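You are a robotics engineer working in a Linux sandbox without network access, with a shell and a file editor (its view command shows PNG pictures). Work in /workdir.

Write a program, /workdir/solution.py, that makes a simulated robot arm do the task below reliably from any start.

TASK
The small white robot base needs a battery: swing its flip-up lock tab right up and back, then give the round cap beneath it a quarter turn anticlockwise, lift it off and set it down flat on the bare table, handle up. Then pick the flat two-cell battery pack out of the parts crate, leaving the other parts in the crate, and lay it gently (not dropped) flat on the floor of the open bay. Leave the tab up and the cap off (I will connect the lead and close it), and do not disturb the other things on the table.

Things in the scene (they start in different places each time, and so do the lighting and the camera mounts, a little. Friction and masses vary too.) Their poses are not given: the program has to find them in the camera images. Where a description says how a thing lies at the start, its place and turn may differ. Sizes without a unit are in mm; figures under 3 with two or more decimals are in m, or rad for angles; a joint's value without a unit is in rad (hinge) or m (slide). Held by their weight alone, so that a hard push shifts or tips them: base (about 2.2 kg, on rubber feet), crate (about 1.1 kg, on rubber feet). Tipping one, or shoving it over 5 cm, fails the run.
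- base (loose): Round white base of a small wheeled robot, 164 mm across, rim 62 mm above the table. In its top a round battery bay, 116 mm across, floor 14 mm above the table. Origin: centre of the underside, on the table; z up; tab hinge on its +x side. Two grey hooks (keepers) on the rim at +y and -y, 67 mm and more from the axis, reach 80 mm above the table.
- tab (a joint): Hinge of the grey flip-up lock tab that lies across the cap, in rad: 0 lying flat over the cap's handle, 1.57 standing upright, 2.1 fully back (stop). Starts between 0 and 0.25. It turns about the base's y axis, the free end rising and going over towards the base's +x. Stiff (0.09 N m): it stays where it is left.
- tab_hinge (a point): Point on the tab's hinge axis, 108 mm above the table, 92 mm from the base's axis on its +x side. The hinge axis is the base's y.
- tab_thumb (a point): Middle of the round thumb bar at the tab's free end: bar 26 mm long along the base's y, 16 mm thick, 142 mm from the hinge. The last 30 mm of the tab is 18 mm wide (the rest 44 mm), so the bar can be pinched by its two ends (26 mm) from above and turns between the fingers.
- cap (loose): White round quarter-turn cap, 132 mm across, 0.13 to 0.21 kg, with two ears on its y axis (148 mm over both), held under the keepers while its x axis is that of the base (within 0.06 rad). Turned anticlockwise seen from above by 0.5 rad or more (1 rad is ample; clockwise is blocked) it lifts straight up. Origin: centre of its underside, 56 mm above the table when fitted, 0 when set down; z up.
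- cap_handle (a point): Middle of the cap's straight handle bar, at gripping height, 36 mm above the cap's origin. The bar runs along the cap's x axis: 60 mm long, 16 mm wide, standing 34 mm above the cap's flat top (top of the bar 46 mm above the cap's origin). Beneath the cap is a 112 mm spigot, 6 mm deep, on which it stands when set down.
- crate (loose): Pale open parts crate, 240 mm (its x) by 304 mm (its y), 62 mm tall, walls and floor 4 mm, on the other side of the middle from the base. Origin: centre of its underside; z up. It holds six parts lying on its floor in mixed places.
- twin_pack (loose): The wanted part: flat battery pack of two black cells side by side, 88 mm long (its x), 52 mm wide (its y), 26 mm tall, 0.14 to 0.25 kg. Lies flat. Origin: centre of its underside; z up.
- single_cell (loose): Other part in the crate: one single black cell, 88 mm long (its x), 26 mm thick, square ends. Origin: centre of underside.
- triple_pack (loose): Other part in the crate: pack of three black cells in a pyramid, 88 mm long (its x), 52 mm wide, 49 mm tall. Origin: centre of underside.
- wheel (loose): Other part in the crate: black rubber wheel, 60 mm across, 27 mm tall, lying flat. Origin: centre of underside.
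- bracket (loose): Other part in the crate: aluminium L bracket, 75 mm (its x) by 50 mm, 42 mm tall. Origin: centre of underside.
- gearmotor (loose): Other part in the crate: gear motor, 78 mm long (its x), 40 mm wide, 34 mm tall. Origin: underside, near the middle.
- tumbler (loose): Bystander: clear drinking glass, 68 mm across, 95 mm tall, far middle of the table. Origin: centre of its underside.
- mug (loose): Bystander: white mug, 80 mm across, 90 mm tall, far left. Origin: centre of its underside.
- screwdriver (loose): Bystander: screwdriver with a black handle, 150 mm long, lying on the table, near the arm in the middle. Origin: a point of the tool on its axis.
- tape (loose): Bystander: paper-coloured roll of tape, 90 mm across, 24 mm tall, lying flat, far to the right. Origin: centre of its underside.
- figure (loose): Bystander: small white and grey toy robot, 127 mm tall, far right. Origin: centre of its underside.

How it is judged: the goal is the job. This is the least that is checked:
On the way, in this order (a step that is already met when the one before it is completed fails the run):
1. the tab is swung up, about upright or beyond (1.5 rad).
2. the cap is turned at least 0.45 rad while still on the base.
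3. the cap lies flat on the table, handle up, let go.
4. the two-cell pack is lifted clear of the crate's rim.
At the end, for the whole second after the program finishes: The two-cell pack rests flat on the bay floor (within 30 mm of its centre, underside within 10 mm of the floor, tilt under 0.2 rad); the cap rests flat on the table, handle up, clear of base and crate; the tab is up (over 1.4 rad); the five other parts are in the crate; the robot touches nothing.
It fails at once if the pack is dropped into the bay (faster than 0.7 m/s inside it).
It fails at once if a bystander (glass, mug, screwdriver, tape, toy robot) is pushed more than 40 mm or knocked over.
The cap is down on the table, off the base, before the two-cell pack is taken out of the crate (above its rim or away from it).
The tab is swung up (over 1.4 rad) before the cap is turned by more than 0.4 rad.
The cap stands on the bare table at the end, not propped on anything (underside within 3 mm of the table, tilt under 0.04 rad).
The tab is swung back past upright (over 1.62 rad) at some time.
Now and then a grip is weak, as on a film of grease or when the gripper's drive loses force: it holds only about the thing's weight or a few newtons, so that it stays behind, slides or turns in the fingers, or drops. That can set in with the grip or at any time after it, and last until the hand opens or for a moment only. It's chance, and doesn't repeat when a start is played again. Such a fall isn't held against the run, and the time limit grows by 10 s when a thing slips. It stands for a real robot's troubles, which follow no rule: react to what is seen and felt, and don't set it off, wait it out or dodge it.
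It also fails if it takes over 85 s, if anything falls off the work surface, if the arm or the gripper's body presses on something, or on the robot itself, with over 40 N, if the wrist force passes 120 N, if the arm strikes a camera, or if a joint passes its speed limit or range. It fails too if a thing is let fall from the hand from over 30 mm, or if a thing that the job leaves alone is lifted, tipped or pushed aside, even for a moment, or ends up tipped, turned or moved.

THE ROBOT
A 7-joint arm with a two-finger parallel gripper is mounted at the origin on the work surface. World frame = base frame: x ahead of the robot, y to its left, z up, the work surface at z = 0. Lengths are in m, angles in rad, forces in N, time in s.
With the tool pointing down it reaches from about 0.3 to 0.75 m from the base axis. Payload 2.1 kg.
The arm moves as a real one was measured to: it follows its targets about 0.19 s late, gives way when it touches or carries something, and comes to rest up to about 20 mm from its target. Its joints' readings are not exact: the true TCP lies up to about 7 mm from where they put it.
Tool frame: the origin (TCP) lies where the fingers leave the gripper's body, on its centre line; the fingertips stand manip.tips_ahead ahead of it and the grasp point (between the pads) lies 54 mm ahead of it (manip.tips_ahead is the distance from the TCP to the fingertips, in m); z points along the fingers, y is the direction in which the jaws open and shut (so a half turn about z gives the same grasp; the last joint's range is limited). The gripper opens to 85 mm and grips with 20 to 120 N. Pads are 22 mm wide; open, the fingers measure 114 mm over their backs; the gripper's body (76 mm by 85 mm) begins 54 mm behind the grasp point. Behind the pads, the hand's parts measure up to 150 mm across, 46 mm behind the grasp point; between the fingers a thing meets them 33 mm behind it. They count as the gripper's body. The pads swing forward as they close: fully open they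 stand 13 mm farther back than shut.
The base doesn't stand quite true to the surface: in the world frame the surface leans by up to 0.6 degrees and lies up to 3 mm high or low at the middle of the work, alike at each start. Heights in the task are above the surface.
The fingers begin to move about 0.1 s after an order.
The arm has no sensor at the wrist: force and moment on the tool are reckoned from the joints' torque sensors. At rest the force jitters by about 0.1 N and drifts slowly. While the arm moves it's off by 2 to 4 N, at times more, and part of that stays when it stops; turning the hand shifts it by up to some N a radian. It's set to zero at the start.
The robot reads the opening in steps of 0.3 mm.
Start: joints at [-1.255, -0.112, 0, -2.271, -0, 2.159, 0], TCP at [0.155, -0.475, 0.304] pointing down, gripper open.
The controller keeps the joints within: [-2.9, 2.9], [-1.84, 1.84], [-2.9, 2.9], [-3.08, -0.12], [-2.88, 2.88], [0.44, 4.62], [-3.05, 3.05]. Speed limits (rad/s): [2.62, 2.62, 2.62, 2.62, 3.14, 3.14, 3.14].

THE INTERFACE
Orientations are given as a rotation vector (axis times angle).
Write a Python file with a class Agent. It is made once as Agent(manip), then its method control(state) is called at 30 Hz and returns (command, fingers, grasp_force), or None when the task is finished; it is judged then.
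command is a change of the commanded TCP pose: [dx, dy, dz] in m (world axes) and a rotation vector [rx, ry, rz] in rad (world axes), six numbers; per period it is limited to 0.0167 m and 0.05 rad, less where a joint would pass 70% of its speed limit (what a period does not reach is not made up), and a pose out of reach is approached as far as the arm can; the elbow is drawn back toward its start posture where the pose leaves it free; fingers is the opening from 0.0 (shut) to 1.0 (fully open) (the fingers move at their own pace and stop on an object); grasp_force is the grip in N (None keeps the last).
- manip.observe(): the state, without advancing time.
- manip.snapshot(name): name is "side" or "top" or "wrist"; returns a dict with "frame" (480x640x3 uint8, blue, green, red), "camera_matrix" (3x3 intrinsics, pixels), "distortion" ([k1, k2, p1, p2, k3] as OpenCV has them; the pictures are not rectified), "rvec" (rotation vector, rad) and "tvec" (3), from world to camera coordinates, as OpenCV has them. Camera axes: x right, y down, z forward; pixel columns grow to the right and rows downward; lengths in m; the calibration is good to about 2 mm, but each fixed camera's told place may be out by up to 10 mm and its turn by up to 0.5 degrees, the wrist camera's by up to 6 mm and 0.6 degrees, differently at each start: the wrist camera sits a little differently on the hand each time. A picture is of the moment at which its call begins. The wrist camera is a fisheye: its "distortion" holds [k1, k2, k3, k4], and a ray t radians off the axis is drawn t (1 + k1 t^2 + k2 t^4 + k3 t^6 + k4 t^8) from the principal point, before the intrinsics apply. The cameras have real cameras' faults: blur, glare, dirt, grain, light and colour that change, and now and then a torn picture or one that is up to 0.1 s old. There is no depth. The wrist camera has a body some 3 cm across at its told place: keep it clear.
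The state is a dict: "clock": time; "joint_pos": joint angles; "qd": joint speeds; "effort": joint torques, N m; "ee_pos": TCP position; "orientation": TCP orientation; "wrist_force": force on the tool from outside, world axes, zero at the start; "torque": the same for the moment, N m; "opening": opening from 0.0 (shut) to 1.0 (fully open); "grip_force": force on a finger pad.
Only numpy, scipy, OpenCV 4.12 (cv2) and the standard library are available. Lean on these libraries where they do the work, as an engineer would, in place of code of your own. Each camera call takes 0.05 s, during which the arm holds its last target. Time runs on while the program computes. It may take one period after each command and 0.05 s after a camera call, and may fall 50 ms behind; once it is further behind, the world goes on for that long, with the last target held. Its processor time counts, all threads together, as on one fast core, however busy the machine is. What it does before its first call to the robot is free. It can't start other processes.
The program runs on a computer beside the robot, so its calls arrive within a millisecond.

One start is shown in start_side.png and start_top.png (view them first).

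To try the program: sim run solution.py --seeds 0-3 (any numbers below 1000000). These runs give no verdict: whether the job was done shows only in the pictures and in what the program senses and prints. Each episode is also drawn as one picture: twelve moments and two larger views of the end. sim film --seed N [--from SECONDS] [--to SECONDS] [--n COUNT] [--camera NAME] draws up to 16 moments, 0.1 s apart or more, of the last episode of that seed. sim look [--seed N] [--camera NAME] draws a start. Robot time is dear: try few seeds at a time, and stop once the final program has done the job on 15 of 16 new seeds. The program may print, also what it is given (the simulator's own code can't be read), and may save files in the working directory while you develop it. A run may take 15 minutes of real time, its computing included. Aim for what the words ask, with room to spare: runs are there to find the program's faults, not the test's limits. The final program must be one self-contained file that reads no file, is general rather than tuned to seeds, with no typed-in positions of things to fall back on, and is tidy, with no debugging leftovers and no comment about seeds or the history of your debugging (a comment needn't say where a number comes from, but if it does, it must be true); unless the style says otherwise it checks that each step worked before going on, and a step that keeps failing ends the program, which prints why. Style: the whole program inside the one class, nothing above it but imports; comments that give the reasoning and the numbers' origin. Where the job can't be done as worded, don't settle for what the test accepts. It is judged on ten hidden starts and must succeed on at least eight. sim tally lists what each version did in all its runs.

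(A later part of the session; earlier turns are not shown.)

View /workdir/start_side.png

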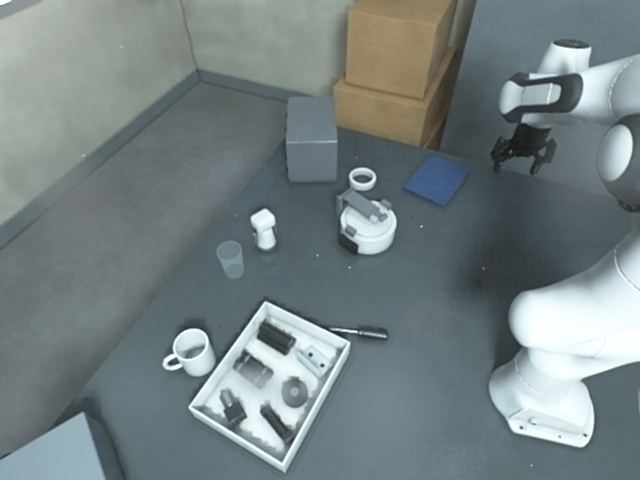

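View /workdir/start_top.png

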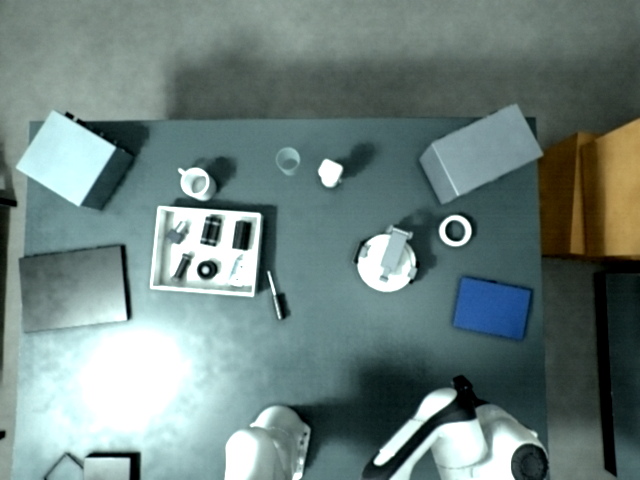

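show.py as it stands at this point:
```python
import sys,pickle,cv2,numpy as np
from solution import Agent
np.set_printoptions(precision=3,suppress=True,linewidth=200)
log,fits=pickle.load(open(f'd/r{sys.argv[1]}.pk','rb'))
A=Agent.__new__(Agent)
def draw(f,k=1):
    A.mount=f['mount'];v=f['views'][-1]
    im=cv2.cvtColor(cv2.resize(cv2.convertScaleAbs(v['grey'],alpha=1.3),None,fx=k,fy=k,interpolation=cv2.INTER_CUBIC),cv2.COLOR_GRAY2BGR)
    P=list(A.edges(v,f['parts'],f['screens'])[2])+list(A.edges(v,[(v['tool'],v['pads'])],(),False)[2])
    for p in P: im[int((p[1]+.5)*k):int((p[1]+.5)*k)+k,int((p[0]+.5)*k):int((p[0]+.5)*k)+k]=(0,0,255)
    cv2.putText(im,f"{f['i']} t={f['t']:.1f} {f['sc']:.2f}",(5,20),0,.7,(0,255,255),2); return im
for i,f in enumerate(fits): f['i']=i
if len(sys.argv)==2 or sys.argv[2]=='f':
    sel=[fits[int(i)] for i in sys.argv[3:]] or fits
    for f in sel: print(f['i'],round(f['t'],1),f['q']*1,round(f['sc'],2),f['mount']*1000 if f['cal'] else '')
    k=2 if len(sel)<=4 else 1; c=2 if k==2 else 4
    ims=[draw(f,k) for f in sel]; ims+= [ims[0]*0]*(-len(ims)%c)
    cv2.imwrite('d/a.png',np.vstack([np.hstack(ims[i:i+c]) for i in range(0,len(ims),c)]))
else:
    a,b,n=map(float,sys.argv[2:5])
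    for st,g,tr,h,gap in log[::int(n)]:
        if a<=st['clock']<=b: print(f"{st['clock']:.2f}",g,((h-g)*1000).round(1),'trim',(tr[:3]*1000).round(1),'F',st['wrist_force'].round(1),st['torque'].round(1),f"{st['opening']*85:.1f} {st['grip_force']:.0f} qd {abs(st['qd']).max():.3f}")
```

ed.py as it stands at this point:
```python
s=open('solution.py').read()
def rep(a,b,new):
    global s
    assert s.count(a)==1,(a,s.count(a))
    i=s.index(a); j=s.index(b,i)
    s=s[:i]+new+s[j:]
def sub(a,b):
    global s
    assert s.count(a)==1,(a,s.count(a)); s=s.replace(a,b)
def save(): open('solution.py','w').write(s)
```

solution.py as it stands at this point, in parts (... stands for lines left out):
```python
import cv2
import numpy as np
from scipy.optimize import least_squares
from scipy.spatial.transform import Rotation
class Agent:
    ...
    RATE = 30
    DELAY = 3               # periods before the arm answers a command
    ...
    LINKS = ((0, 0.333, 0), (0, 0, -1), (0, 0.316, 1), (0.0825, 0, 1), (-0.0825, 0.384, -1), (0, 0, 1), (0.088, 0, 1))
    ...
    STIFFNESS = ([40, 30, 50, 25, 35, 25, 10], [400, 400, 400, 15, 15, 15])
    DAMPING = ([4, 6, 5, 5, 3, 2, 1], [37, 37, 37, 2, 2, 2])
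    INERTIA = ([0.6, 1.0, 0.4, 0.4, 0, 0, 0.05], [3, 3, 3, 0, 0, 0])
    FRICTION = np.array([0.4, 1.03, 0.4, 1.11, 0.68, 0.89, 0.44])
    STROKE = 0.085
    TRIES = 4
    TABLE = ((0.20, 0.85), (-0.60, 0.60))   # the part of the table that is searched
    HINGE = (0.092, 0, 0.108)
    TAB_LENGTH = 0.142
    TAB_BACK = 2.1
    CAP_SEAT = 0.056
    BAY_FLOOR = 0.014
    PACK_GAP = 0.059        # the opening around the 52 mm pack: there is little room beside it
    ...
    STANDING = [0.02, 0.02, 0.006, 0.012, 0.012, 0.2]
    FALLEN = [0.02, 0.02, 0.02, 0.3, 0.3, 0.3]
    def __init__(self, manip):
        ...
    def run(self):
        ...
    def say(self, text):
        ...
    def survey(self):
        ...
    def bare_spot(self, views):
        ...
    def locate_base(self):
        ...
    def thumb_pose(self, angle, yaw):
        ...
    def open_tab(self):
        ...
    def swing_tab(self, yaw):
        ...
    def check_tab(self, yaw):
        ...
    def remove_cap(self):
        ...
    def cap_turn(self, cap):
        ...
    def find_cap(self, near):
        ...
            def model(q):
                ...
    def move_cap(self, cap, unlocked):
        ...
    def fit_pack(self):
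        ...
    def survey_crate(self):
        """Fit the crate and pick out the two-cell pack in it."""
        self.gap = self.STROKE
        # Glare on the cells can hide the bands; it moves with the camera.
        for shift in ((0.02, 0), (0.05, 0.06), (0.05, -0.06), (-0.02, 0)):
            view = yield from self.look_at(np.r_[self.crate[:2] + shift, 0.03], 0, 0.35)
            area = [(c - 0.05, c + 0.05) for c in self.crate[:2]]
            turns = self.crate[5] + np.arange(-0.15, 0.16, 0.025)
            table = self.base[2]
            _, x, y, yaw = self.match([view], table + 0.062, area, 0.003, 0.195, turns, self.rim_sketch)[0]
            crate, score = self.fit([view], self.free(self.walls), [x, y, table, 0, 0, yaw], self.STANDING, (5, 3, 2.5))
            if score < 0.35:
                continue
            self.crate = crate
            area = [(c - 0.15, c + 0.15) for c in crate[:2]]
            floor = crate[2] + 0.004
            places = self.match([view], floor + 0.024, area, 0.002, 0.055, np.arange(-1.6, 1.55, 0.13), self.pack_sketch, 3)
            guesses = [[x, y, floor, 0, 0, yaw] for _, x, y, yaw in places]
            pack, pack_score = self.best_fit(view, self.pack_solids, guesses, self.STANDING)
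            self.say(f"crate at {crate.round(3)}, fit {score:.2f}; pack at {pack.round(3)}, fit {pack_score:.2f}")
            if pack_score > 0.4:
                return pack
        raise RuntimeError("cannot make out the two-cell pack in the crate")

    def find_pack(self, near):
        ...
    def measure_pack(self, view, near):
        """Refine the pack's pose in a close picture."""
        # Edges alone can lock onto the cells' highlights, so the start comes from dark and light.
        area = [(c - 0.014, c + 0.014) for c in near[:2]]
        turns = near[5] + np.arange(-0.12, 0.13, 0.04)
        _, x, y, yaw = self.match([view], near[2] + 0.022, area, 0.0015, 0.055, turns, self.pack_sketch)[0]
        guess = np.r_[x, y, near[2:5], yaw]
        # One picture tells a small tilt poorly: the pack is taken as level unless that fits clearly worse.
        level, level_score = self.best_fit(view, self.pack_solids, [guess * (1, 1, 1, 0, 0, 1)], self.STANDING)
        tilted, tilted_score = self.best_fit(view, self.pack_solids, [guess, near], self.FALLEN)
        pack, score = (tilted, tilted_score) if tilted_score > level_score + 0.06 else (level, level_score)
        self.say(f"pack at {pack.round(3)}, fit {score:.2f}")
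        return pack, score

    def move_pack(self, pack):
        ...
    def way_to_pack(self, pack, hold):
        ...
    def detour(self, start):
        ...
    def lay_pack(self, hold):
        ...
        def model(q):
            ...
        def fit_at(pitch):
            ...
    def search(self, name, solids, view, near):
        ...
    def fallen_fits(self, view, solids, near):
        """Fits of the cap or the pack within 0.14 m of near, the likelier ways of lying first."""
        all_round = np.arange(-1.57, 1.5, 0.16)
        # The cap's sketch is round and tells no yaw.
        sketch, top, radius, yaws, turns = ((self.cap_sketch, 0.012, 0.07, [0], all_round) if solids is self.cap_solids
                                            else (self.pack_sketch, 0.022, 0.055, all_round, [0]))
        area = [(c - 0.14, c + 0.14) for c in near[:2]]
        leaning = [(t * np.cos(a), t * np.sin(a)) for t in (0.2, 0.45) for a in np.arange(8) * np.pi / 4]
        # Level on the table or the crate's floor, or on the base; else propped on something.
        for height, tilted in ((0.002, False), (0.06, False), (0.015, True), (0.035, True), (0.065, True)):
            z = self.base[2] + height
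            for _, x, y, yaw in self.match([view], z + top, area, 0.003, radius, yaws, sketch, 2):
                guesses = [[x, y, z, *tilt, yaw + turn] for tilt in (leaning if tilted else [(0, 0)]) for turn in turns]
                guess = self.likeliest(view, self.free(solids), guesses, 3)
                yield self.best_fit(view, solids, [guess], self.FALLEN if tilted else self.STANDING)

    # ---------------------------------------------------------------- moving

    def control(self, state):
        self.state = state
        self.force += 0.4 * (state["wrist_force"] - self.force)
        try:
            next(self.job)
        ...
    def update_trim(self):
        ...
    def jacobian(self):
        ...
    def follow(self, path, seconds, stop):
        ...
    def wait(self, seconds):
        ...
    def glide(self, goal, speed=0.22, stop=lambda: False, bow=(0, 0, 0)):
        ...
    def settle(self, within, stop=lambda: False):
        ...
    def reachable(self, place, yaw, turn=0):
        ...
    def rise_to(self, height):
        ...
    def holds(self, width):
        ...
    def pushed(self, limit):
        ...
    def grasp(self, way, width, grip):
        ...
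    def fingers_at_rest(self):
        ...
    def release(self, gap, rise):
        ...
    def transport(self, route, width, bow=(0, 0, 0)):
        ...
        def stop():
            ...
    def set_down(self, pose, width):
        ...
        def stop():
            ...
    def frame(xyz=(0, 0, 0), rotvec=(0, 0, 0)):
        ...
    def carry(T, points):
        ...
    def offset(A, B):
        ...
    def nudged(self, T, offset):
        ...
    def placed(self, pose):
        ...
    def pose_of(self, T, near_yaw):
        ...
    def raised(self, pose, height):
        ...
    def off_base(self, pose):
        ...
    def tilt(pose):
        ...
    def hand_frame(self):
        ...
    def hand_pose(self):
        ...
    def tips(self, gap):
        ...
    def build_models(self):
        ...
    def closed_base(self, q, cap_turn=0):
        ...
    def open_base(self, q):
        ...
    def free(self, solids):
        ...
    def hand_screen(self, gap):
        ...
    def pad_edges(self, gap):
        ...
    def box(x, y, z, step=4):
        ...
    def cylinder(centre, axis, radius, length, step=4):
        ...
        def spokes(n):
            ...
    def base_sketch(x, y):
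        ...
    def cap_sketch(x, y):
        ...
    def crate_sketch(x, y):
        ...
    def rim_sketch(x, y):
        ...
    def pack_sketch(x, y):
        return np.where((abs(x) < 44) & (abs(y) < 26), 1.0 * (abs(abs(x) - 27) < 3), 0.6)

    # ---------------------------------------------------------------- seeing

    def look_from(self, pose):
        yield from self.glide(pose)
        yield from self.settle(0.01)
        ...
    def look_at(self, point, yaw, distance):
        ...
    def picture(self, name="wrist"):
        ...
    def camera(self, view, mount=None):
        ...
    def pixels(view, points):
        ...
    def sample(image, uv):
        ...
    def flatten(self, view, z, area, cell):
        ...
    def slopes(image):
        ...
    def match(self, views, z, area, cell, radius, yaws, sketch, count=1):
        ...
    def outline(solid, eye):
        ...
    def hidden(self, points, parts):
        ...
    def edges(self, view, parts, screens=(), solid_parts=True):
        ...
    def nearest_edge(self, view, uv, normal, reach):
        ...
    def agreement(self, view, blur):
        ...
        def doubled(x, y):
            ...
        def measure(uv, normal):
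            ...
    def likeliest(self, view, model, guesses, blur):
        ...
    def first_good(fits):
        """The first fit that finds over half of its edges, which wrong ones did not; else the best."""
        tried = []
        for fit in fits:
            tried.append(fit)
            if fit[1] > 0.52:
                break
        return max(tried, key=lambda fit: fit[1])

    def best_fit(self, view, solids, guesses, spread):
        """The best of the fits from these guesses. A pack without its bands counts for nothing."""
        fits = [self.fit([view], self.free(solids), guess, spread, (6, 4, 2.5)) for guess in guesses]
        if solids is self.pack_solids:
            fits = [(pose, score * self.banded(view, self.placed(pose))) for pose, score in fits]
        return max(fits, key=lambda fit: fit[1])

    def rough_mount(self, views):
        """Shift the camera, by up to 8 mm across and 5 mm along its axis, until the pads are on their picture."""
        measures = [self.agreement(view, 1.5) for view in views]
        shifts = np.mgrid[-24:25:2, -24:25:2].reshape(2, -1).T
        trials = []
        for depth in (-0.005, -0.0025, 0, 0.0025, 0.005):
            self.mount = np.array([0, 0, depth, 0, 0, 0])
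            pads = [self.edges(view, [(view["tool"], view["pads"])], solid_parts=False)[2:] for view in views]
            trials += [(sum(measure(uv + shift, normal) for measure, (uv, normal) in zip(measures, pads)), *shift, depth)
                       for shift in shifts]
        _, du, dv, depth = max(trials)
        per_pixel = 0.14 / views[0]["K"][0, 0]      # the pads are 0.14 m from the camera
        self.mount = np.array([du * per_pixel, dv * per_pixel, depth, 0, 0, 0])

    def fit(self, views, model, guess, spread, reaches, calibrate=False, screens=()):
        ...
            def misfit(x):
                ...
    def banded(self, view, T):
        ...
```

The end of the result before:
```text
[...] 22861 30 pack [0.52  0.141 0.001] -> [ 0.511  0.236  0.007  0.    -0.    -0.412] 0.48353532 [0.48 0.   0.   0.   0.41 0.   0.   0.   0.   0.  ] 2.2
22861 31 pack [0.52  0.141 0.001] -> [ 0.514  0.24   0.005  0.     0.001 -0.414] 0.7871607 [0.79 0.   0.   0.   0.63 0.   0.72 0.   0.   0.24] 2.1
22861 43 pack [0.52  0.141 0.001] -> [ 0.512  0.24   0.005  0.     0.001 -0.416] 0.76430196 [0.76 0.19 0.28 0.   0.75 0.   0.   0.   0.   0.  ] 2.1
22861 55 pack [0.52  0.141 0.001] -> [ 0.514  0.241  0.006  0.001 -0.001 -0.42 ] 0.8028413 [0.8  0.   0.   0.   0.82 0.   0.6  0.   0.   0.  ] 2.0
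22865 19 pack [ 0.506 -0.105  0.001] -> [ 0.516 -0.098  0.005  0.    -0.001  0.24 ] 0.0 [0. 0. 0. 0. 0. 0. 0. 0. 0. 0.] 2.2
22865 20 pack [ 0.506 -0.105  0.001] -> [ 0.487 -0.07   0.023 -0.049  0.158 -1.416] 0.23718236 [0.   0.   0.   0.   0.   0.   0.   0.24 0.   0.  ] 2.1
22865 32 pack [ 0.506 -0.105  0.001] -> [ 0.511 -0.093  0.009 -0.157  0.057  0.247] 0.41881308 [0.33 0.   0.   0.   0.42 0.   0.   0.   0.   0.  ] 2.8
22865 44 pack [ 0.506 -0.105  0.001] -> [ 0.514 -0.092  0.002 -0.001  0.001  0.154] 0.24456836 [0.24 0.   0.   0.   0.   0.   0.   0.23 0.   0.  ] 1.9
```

```bash
cd /workdir && python3 show.py 22865 f 19 20 32 44
```

View /workdir/d/a.png

```text
19 50.3 [ 0.508 -0.104 -0.002  0.117 -0.076  0.365] 0.17 
20 52.3 [ 0.516 -0.113  0.061  0.162 -0.225 -1.339] 0.34 
32 58.8 [ 0.516 -0.037  0.057  0.007 -0.613 -1.319] 0.32 
44 66.0 [ 0.521 -0.124  0.061  0.381 -0.165 -1.357] 0.41
```

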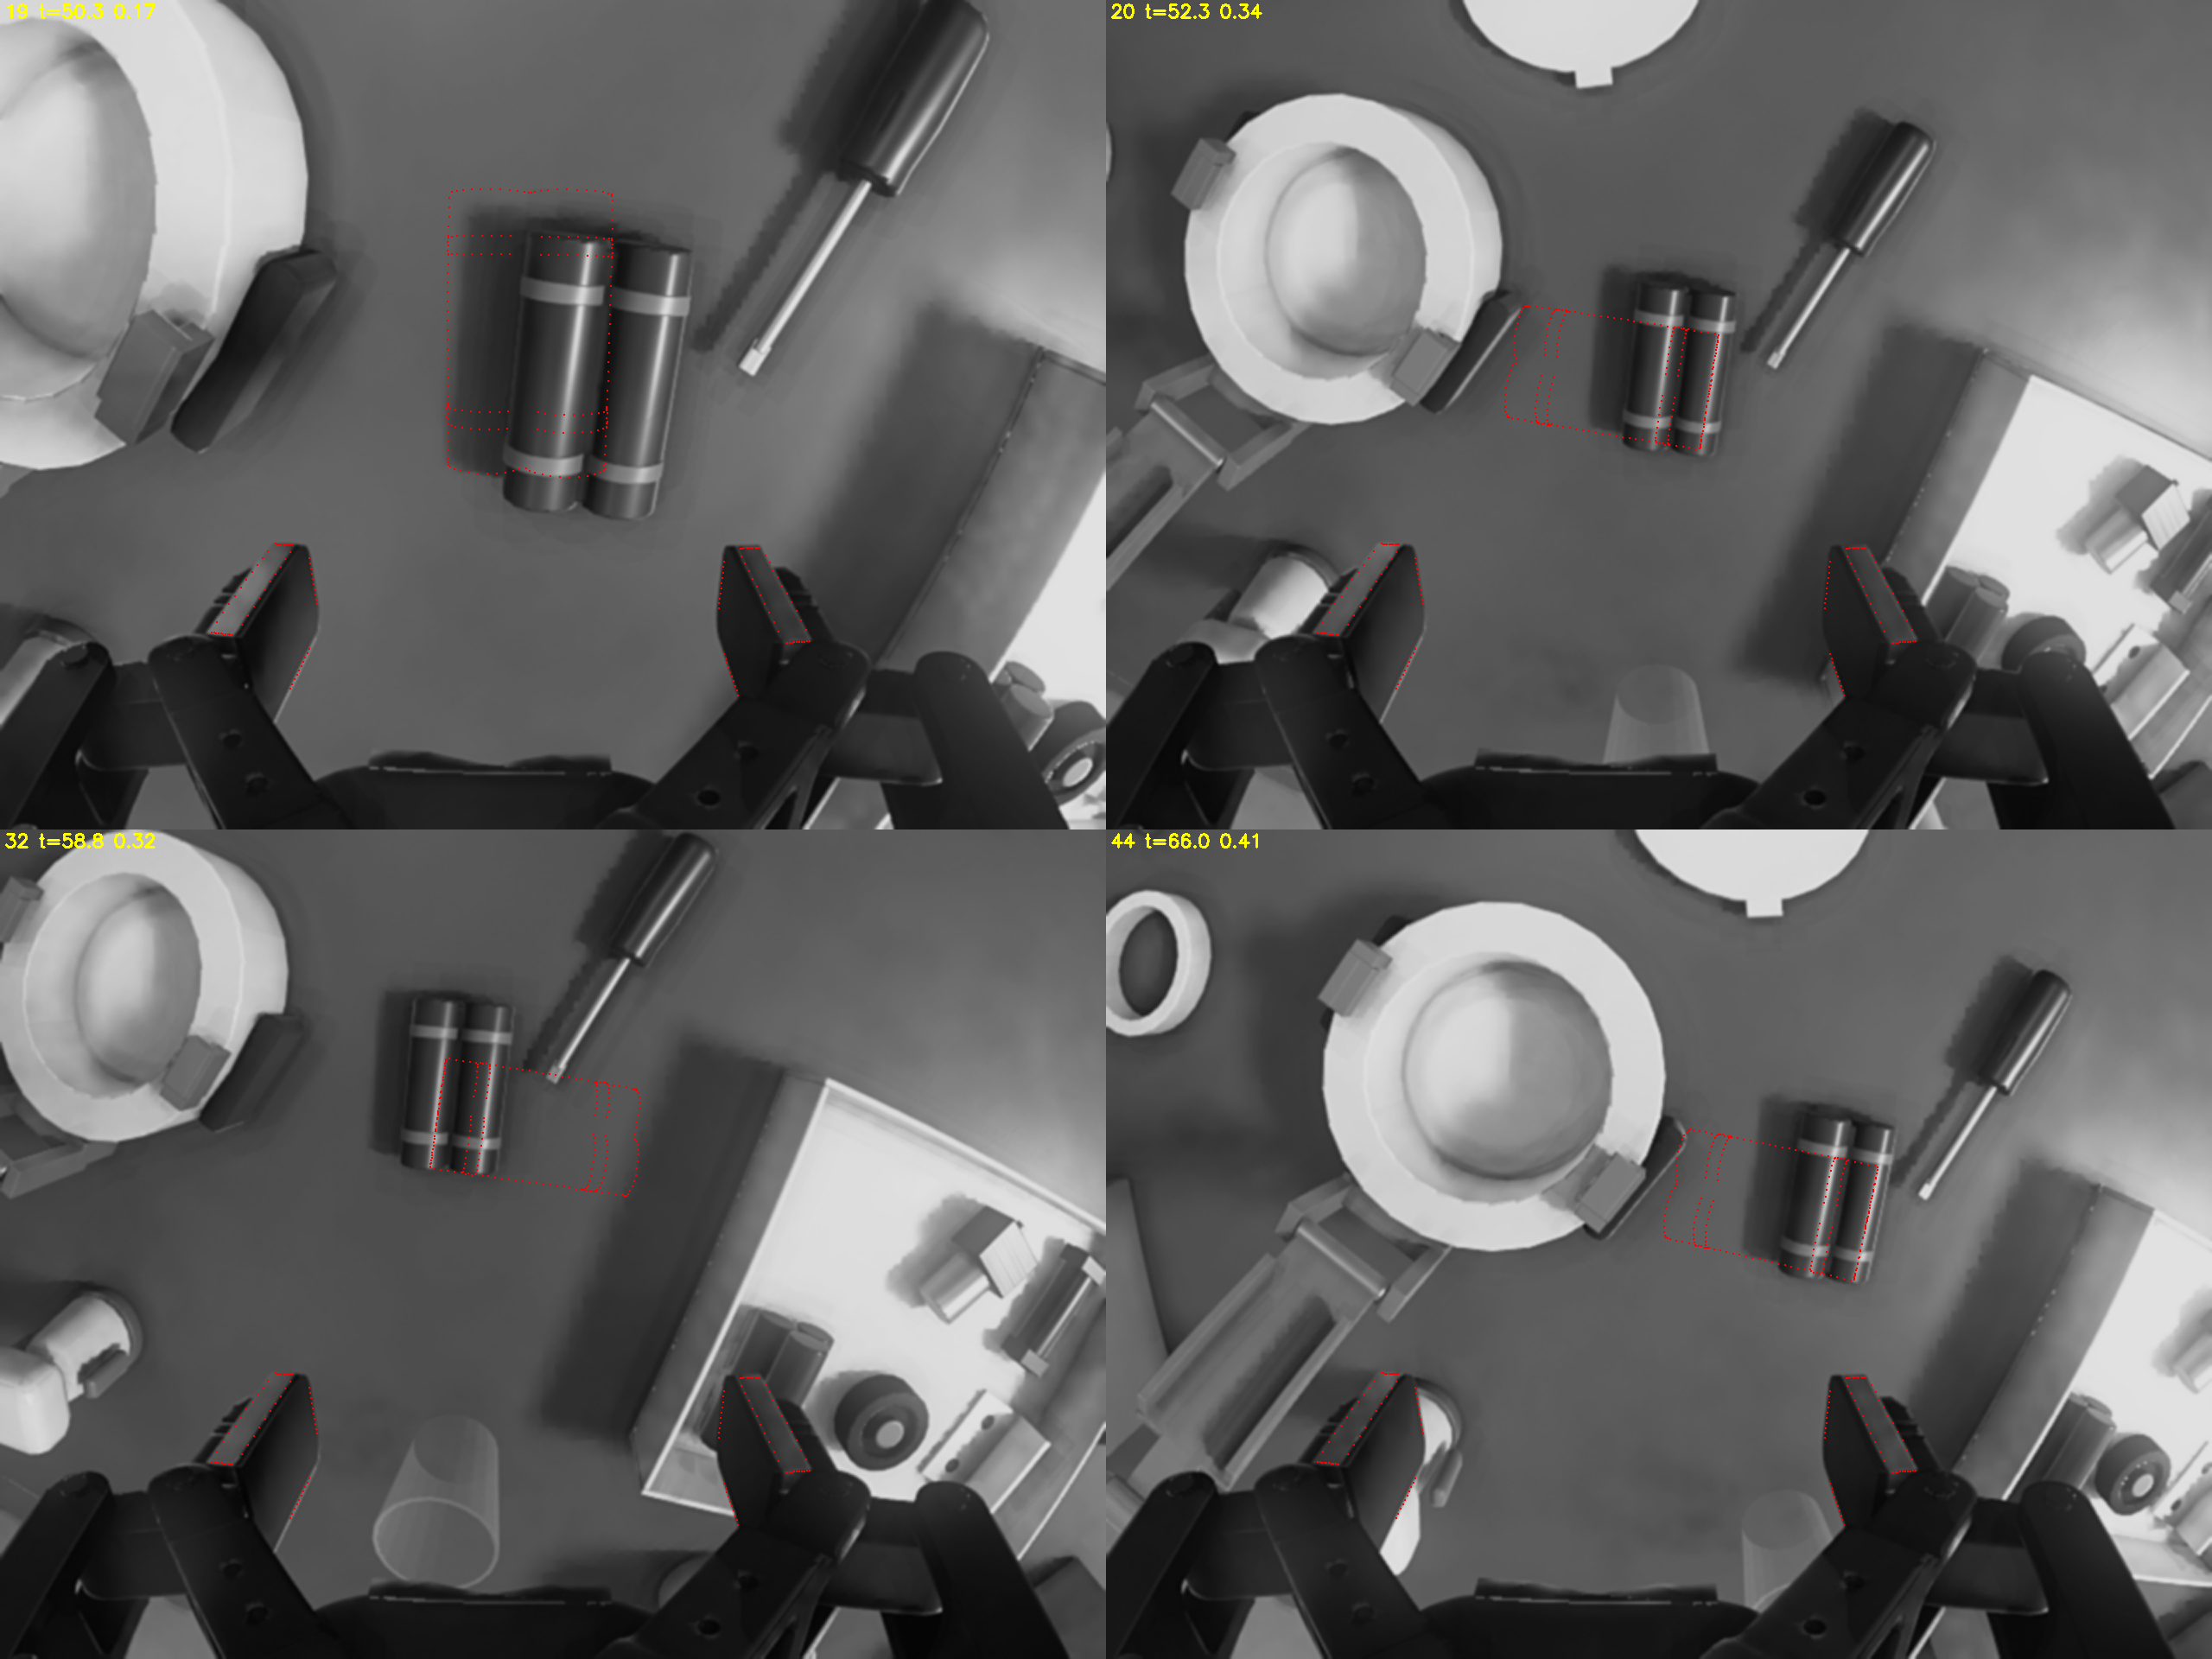

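```bash
cd /workdir && cat > t8.py <<'E'
import sys,pickle,cv2,numpy as np,time
from solution import Agent
np.set_printoptions(precision=3,suppress=True,linewidth=200)
A=Agent.__new__(Agent); A.build_models()
bands=lambda x,y:(abs(abs(x)-27)<3)&(abs(y)<25)
for id,i0,idx in ((22861,30,(30,31,43,55)),(22865,19,(19,20,32,44,14)),(22863,31,(29,32)),(22863,39,(39,)),(22864,31,(29,32)),(22864,39,(39,))):
    log,F=pickle.load(open(f'd/r{id}.pk','rb'))
    for i in idx:
        near=F[i if i==14 else i0]['guess']
        A.mount=F[i]['mount'];v=F[i]['views'][-1]; t=time.time()
        area = [(c - 0.14, c + 0.14) for c in near[:2]]
        z=max(near[2],.003)
        for s,x,y,yaw in A.match([v],z+.023,area,.002,.045,np.arange(-1.57, 1.5, 0.13),bands,2):
            q,sc=A.fit([v],A.free(A.pack_solids),[x,y,z,0,0,yaw],A.STANDING,(6,4,2.5))
            q2,sc2=A.fit([v],A.free(A.pack_solids),[x,y,z,0,0,yaw],A.FALLEN,(6,4,2.5))
            print(id,i,np.array([s,x,y,yaw]),q,round(sc,2),A.banded(v,A.placed(q)),q2,round(sc2,2),round(time.time()-t,2))
E
python3 t8.py
```

```text
22861 30 [0.415 0.594 0.137 1.42 ] [ 0.595  0.138  0.004 -0.    -0.001  1.456] 0.16 False [ 0.596  0.137  0.004 -0.085 -0.096  1.425] 0.17 0.56
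22861 30 [ 0.386  0.512  0.239 -0.4  ] [ 0.511  0.236  0.007  0.    -0.    -0.41 ] 0.49 True [ 0.511  0.237  0.007  0.024 -0.015 -0.413] 0.49 0.65
22861 31 [ 0.46   0.542  0.107 -1.57 ] [ 0.542  0.107  0.005 -0.    -0.    -1.568] 0.29 False [ 0.543  0.106  0.009 -0.052 -0.155 -1.572] 0.29 0.55
22861 31 [0.443 0.46  0.063 1.42 ] [ 0.459  0.062  0.007 -0.     0.     1.452] 0.24 False [0.459 0.062 0.011 0.001 0.031 1.473] 0.27 0.62
22861 43 [ 0.428  0.428  0.253 -0.14 ] [ 0.426  0.25   0.004  0.    -0.    -0.132] 0.15 False [ 0.428  0.25   0.013  0.001 -0.045 -0.102] 0.16 0.5
22861 43 [ 0.424  0.512  0.239 -0.4  ] [ 0.512  0.24   0.005  0.     0.001 -0.416] 0.76 True [ 0.511  0.24   0.007  0.037  0.037 -0.413] 0.76 0.57
22861 55 [0.475 0.632 0.107 1.29 ] [ 0.634  0.108  0.002 -0.     0.     1.254] 0.23 False [ 0.637  0.112 -0.006  0.144 -0.076  1.273] 0.29 0.51
22861 55 [ 0.437  0.512  0.237 -0.4  ] [ 0.512  0.236  0.006  0.001 -0.    -0.419] 0.64 True [ 0.514  0.24   0.007  0.23  -0.099 -0.429] 0.58 0.58
22865 19 [ 0.467  0.512 -0.079  0.25 ] [ 0.512 -0.08   0.002  0.     0.001  0.272] 0.62 True [ 0.512 -0.08   0.002  0.012  0.006  0.273] 0.61 0.49
22865 19 [ 0.401  0.49  -0.067 -1.31 ] [ 0.489 -0.067  0.003 -0.002 -0.    -1.299] 0.19 False [ 0.489 -0.067  0.004 -0.032 -0.01  -1.298] 0.21 0.55
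22865 20 [ 0.487  0.512 -0.081  0.25 ] [ 0.512 -0.081  0.001 -0.     0.     0.27 ] 0.61 True [ 0.512 -0.081 -0.001 -0.016 -0.009  0.268] 0.62 0.48
22865 20 [ 0.416  0.492 -0.067 -1.31 ] [ 0.491 -0.067  0.004 -0.001 -0.    -1.299] 0.25 False [ 0.492 -0.067  0.004  0.    -0.081 -1.303] 0.25 0.55
22865 32 [ 0.466  0.51  -0.079  0.25 ] [ 0.511 -0.081  0.002 -0.     0.001  0.273] 0.62 True [ 0.51  -0.081  0.002  0.042  0.044  0.273] 0.65 0.48
22865 32 [ 0.38   0.524 -0.057 -1.31 ] [ 0.523 -0.056  0.004 -0.    -0.    -1.31 ] 0.24 False [ 0.523 -0.057  0.007 -0.035 -0.042 -1.32 ] 0.24 0.55
22865 44 [ 0.448  0.512 -0.081  0.25 ] [ 0.512 -0.08   0.001 -0.     0.     0.268] 0.64 True [ 0.512 -0.081 -0.    -0.034 -0.006  0.262] 0.64 0.48
22865 44 [ 0.418  0.492 -0.067 -1.31 ] [ 0.492 -0.067  0.001 -0.    -0.    -1.324] 0.23 False [ 0.492 -0.064 -0.004  0.029  0.012 -1.314] 0.25 0.55
22865 14 [ 0.508  0.477  0.102 -1.57 ] [ 0.476  0.102  0.012 -0.     0.    -1.56 ] 0.17 False [ 0.474  0.102  0.013 -0.01   0.149 -1.576] 0.19 0.5
22865 14 [0.42  0.493 0.248 1.29 ] [ 0.494  0.249  0.005 -0.    -0.     1.343] 0.23 False [0.494 0.25  0.004 0.026 0.054 1.349] 0.23 0.57
22863 29 [ 0.427  0.567 -0.236 -1.57 ] [ 0.566 -0.235  0.008 -0.001 -0.    -1.534] 0.19 False [ 0.565 -0.238  0.012 -0.122 -0.12  -1.552] 0.32 0.51
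22863 29 [ 0.359  0.543 -0.238 -1.57 ] [ 0.542 -0.238  0.007  0.001 -0.    -1.524] 0.24 False [ 0.542 -0.235  0.008  0.153 -0.004 -1.519] 0.29 0.58
22863 32 [ 0.493  0.417 -0.29  -1.57 ] [ 0.419 -0.289  0.004 -0.     0.    -1.568] 0.14 False [ 0.417 -0.293  0.004 -0.276 -0.007 -1.567] 0.28 0.47
22863 32 [ 0.456  0.613 -0.24  -0.01 ] [ 0.613 -0.239  0.007 -0.    -0.    -0.006] 0.17 False [ 0.608 -0.238  0.013  0.028  0.037  0.011] 0.19 0.53
22863 39 [ 0.483  0.534  0.331 -1.18 ] [ 0.532  0.33   0.017 -0.     0.    -1.212] 0.22 False [ 0.532  0.33   0.016 -0.045  0.097 -1.21 ] 0.22 0.48
22863 39 [ 0.465  0.516  0.383 -1.31 ] [ 0.513  0.384  0.019  0.001  0.    -1.262] 0.24 False [ 0.513  0.384  0.019 -0.033  0.129 -1.282] 0.24 0.55
22864 29 [ 0.612  0.498 -0.051  1.29 ] [ 0.499 -0.049  0.005 -0.     0.     1.251] 0.21 True [ 0.497 -0.048  0.003 -0.058  0.013  1.217] 0.17 0.75
22864 29 [ 0.487  0.618 -0.085 -0.27 ] [ 0.617 -0.088  0.006  0.     0.001 -0.257] 0.7 True [ 0.617 -0.088  0.006  0.    -0.009 -0.257] 0.69 0.88
22864 32 [ 0.469  0.62  -0.085 -0.27 ] [ 0.617 -0.088  0.007 -0.001 -0.003 -0.256] 0.41 True [ 0.618 -0.089  0.006 -0.012 -0.01  -0.258] 0.42 0.81
22864 32 [ 0.394  0.63  -0.107  1.29 ] [ 0.632 -0.107  0.007 -0.    -0.     1.25 ] 0.14 False [ 0.632 -0.108  0.007 -0.032 -0.024  1.249] 0.12 0.94
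22864 39 [ 0.53   0.527  0.324 -0.92 ] [ 0.531  0.327  0.018 -0.004 -0.004 -0.926] 0.74 True [ 0.531  0.327  0.018  0.007 -0.042 -0.924] 0.73 0.8
22864 39 [ 0.43   0.499  0.372 -0.92 ] [ 0.499  0.372  0.022  0.     0.    -0.923] 0.27 False [ 0.499  0.373  0.031  0.027  0.007 -0.921] 0.29 0.94
```

```bash
cd /workdir && cat > e2.py <<'E'
from ed import *
rep('        sketch, top, radius, yaws, turns =','    # ---------------------------------------------------------------- moving','''        sketches, top, radius, yaws, turns = (([self.cap_sketch], 0.012, 0.07, [0], all_round) if solids is self.cap_solids
                                              else ([self.pack_sketch, self.bands_sketch], 0.022, 0.055, all_round, [0]))
        area = [(c - 0.14, c + 0.14) for c in near[:2]]
        level = [(0, 0)]
        leaning = [(t * np.cos(a), t * np.sin(a)) for t in (0.2, 0.45) for a in np.arange(8) * np.pi / 4]
        # On the table or the crate's floor, or on top of the base; else propped on something.
        for height, tilts in ((0.002, level), (0.06, level), (0.015, leaning), (0.065, leaning), (0.035, leaning)):
            z = self.base[2] + height
            for sketch in sketches:
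                for _, x, y, yaw in self.match([view], z + top, area, 0.003, radius, yaws, sketch, 2):
                    guesses = [[x, y, z, *tilt, yaw + turn] for tilt in tilts for turn in turns]
                    yield self.fit_loose(view, solids, self.likeliest(view, self.free(solids), guesses, 3))

''')
rep('    def best_fit(','    def rough_mount','''    def fit_loose(self, view, solids, guess):
        """Fit the cap or the pack, as lying level unless the guess is tilted."""
        tilted = self.tilt(guess) > 0.05
        pose, score = self.fit([view], self.free(solids), guess, self.FALLEN if tilted else self.STANDING, (6, 4, 2.5))
        if solids is self.pack_solids and not self.banded(view, self.placed(pose)):
            return pose, 0.0
        # One picture tells a small tilt poorly, so a tilted fit has to be clearly the better one.
        return pose, score - 0.06 * tilted

''')
rep('        _, x, y, yaw = self.match([view], near[2] + 0.022','        self.say(f"pack at {pack.round(3)}','''        places = [self.match([view], near[2] + 0.022, area, 0.0015, 0.055, turns, sketch)[0]
                  for sketch in (self.pack_sketch, self.bands_sketch)]
        guesses = [[x, y, near[2], 0, 0, yaw] for _, x, y, yaw in places] + [near]
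        pack, score = max((self.fit_loose(view, self.pack_solids, guess) for guess in guesses), key=lambda fit: fit[1])
''')
sub('''            guesses = [[x, y, floor, 0, 0, yaw] for _, x, y, yaw in places]
            pack, pack_score = self.best_fit(view, self.pack_solids, guesses, self.STANDING)
''','''            pack, pack_score = self.first_good(self.fit_loose(view, self.pack_solids, [x, y, floor, 0, 0, yaw])
                                               for _, x, y, yaw in places)
''')
sub('''1.0 * (abs(abs(x) - 27) < 3), 0.6)
''','''1.0 * (abs(abs(x) - 27) < 3), 0.6)

    @staticmethod
    def bands_sketch(x, y):
        """The pack on a dark ground, where its shadow shows better than its outline."""
        return (abs(abs(x) - 27) < 3) & (abs(y) < 25)
''')
sub('which wrong ones did not; else','which wrong ones rarely do; else')
save()
E
python3 e2.py && python3 t7.py && cat > t9.py <<'E'
import sys,pickle,cv2,numpy as np,time
from solution import Agent
np.set_printoptions(precision=3,suppress=True,linewidth=200)
A=Agent.__new__(Agent); A.build_models(); A.say=lambda t:None
for id,idx in ((22861,(27,)),(22865,(16,)),(22863,(28,31,34,39)),(22864,(28,31,34,39))):
    log,F=pickle.load(open(f'd/r{id}.pk','rb'))
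    for i in idx:
        A.mount=F[i]['mount'];v=F[i]['views'][-1]; t=time.time()
        print(id,i,*A.measure_pack(v,F[i]['guess']),round(time.time()-t,2))
E
python3 t9.py
```

```text
22861 7 cap [ 0.358 -0.229  0.001] -> [ 0.336 -0.23   0.002 -0.001  0.011 -1.378] 0.6581137180328369 [0.66 0.13 0.01 0.12 0.43 0.11 0.03 0.07 0.15 0.15] 3.6
22861 8 cap [ 0.358 -0.229  0.001] -> [ 0.335 -0.231  0.002 -0.004  0.006 -1.32 ] 0.79599928855896 [ 0.8   0.16  0.19  0.03  0.73  0.19  0.3  -0.02  0.46 -0.06] 3.7
22863 7 cap [0.412 0.31  0.005] -> [ 0.369  0.31   0.005  0.002 -0.002  1.108] 0.672766387462616 [0.67 0.26 0.18 0.13 0.36 0.12 0.27 0.19 0.17 0.13] 4.3
22863 8 cap [0.412 0.31  0.005] -> [ 0.369  0.308  0.005 -0.004 -0.     1.091] 0.8070529699325562 [0.81 0.22 0.19 0.17 0.73 0.21 0.17 0.24 0.49 0.27] 4.0
22864 7 cap [0.416 0.298 0.004] -> [0.371 0.275 0.005 0.001 0.001 1.141] 0.7065715193748474 [0.71 0.21 0.29 0.   0.41 0.23 0.27 0.02 0.21 0.12] 4.1
22864 8 cap [0.416 0.298 0.004] -> [ 0.371  0.273  0.006 -0.007 -0.006  1.116] 0.8144193291664124 [0.81 0.29 0.2  0.13 0.73 0.23 0.22 0.1  0.42 0.11] 4.1
22861 30 pack [0.52  0.141 0.001] -> [ 0.511  0.236  0.007  0.    -0.    -0.412] 0.4835353195667267 [0.48 0.   0.   0.   0.   0.   0.   0.   0.35 0.   0.   0.   0.   0.   0.   0.   0.   0.   0.   0.  ] 4.6
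22861 31 pack [0.52  0.141 0.001] -> [ 0.514  0.24   0.005  0.     0.001 -0.414] 0.7871606945991516 [0.79 0.   0.   0.   0.   0.   0.   0.   0.57 0.   0.   0.   0.   0.18 0.   0.   0.66 0.   0.   0.  ] 5.1
22861 43 pack [0.52  0.141 0.001] -> [ 0.512  0.24   0.005  0.     0.001 -0.416] 0.7643019556999207 [0.76 0.19 0.   0.   0.28 0.   0.   0.   0.69 0.   0.   0.   0.   0.   0.   0.   0.   0.   0.   0.  ] 5.5
22861 55 pack [0.52  0.141 0.001] -> [ 0.514  0.241  0.006  0.001 -0.001 -0.42 ] 0.802841305732727 [0.8  0.   0.   0.   0.   0.   0.   0.   0.76 0.   0.   0.   0.   0.   0.   0.   0.54 0.   0.   0.  ] 4.8
22865 19 pack [ 0.506 -0.105  0.001] -> [ 0.516 -0.098  0.005  0.    -0.001  0.24 ] 0.0 [0. 0. 0. 0. 0. 0. 0. 0. 0. 0. 0. 0. 0. 0. 0. 0. 0. 0. 0. 0.] 4.7
22865 20 pack [ 0.506 -0.105  0.001] -> [ 0.504 -0.063  0.006 -0.001 -0.001 -1.313] 0.3054580092430115 [0.   0.   0.31 0.   0.   0.   0.   0.   0.   0.   0.   0.   0.   0.   0.   0.   0.   0.18 0.   0.  ] 5.0
22865 32 pack [ 0.506 -0.105  0.001] -> [ 0.511 -0.081  0.001 -0.     0.001  0.272] 0.6009829044342041 [0.33 0.   0.6  0.   0.   0.   0.28 0.   0.36 0.   0.27 0.   0.   0.   0.   0.   0.   0.   0.   0.  ] 4.3
22865 44 pack [ 0.506 -0.105  0.001] -> [ 0.514 -0.092  0.002 -0.001  0.001  0.154] 0.2445683628320694 [0.24 0.   0.19 0.   0.   0.   0.   0.   0.   0.   0.   0.   0.   0.   0.   0.   0.   0.17 0.   0.  ] 4.2
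22861 27 [ 0.519  0.235  0.006 -0.001 -0.004 -0.12 ] 0.7073636651039124 0.38
22865 16 [ 0.495  0.141  0.005  0.    -0.005  0.208] 0.7099295258522034 0.33
22863 28 [ 0.548 -0.266  0.004 -0.    -0.001  0.152] 0.6506856083869934 0.36
22863 31 [ 0.56  -0.256  0.004 -0.    -0.005  0.072] 0.7312259674072266 0.39
22863 34 [ 0.56  -0.256  0.006  0.    -0.006  0.073] 0.6490479111671448 0.39
22863 39 [ 0.52   0.338  0.019  0.001 -0.001  0.348] 0.6995975971221924 0.39
22864 28 [ 0.618 -0.07   0.006 -0.    -0.004 -0.229] 0.69692462682724 0.4
22864 31 [ 0.617 -0.088  0.006  0.     0.001 -0.258] 0.6801547408103943 0.4
22864 34 [ 0.617 -0.089  0.006 -0.001 -0.004 -0.253] 0.6665165424346924 0.39
22864 39 [ 0.531  0.327  0.018 -0.004 -0.003 -0.931] 0.731188178062439 0.39
```

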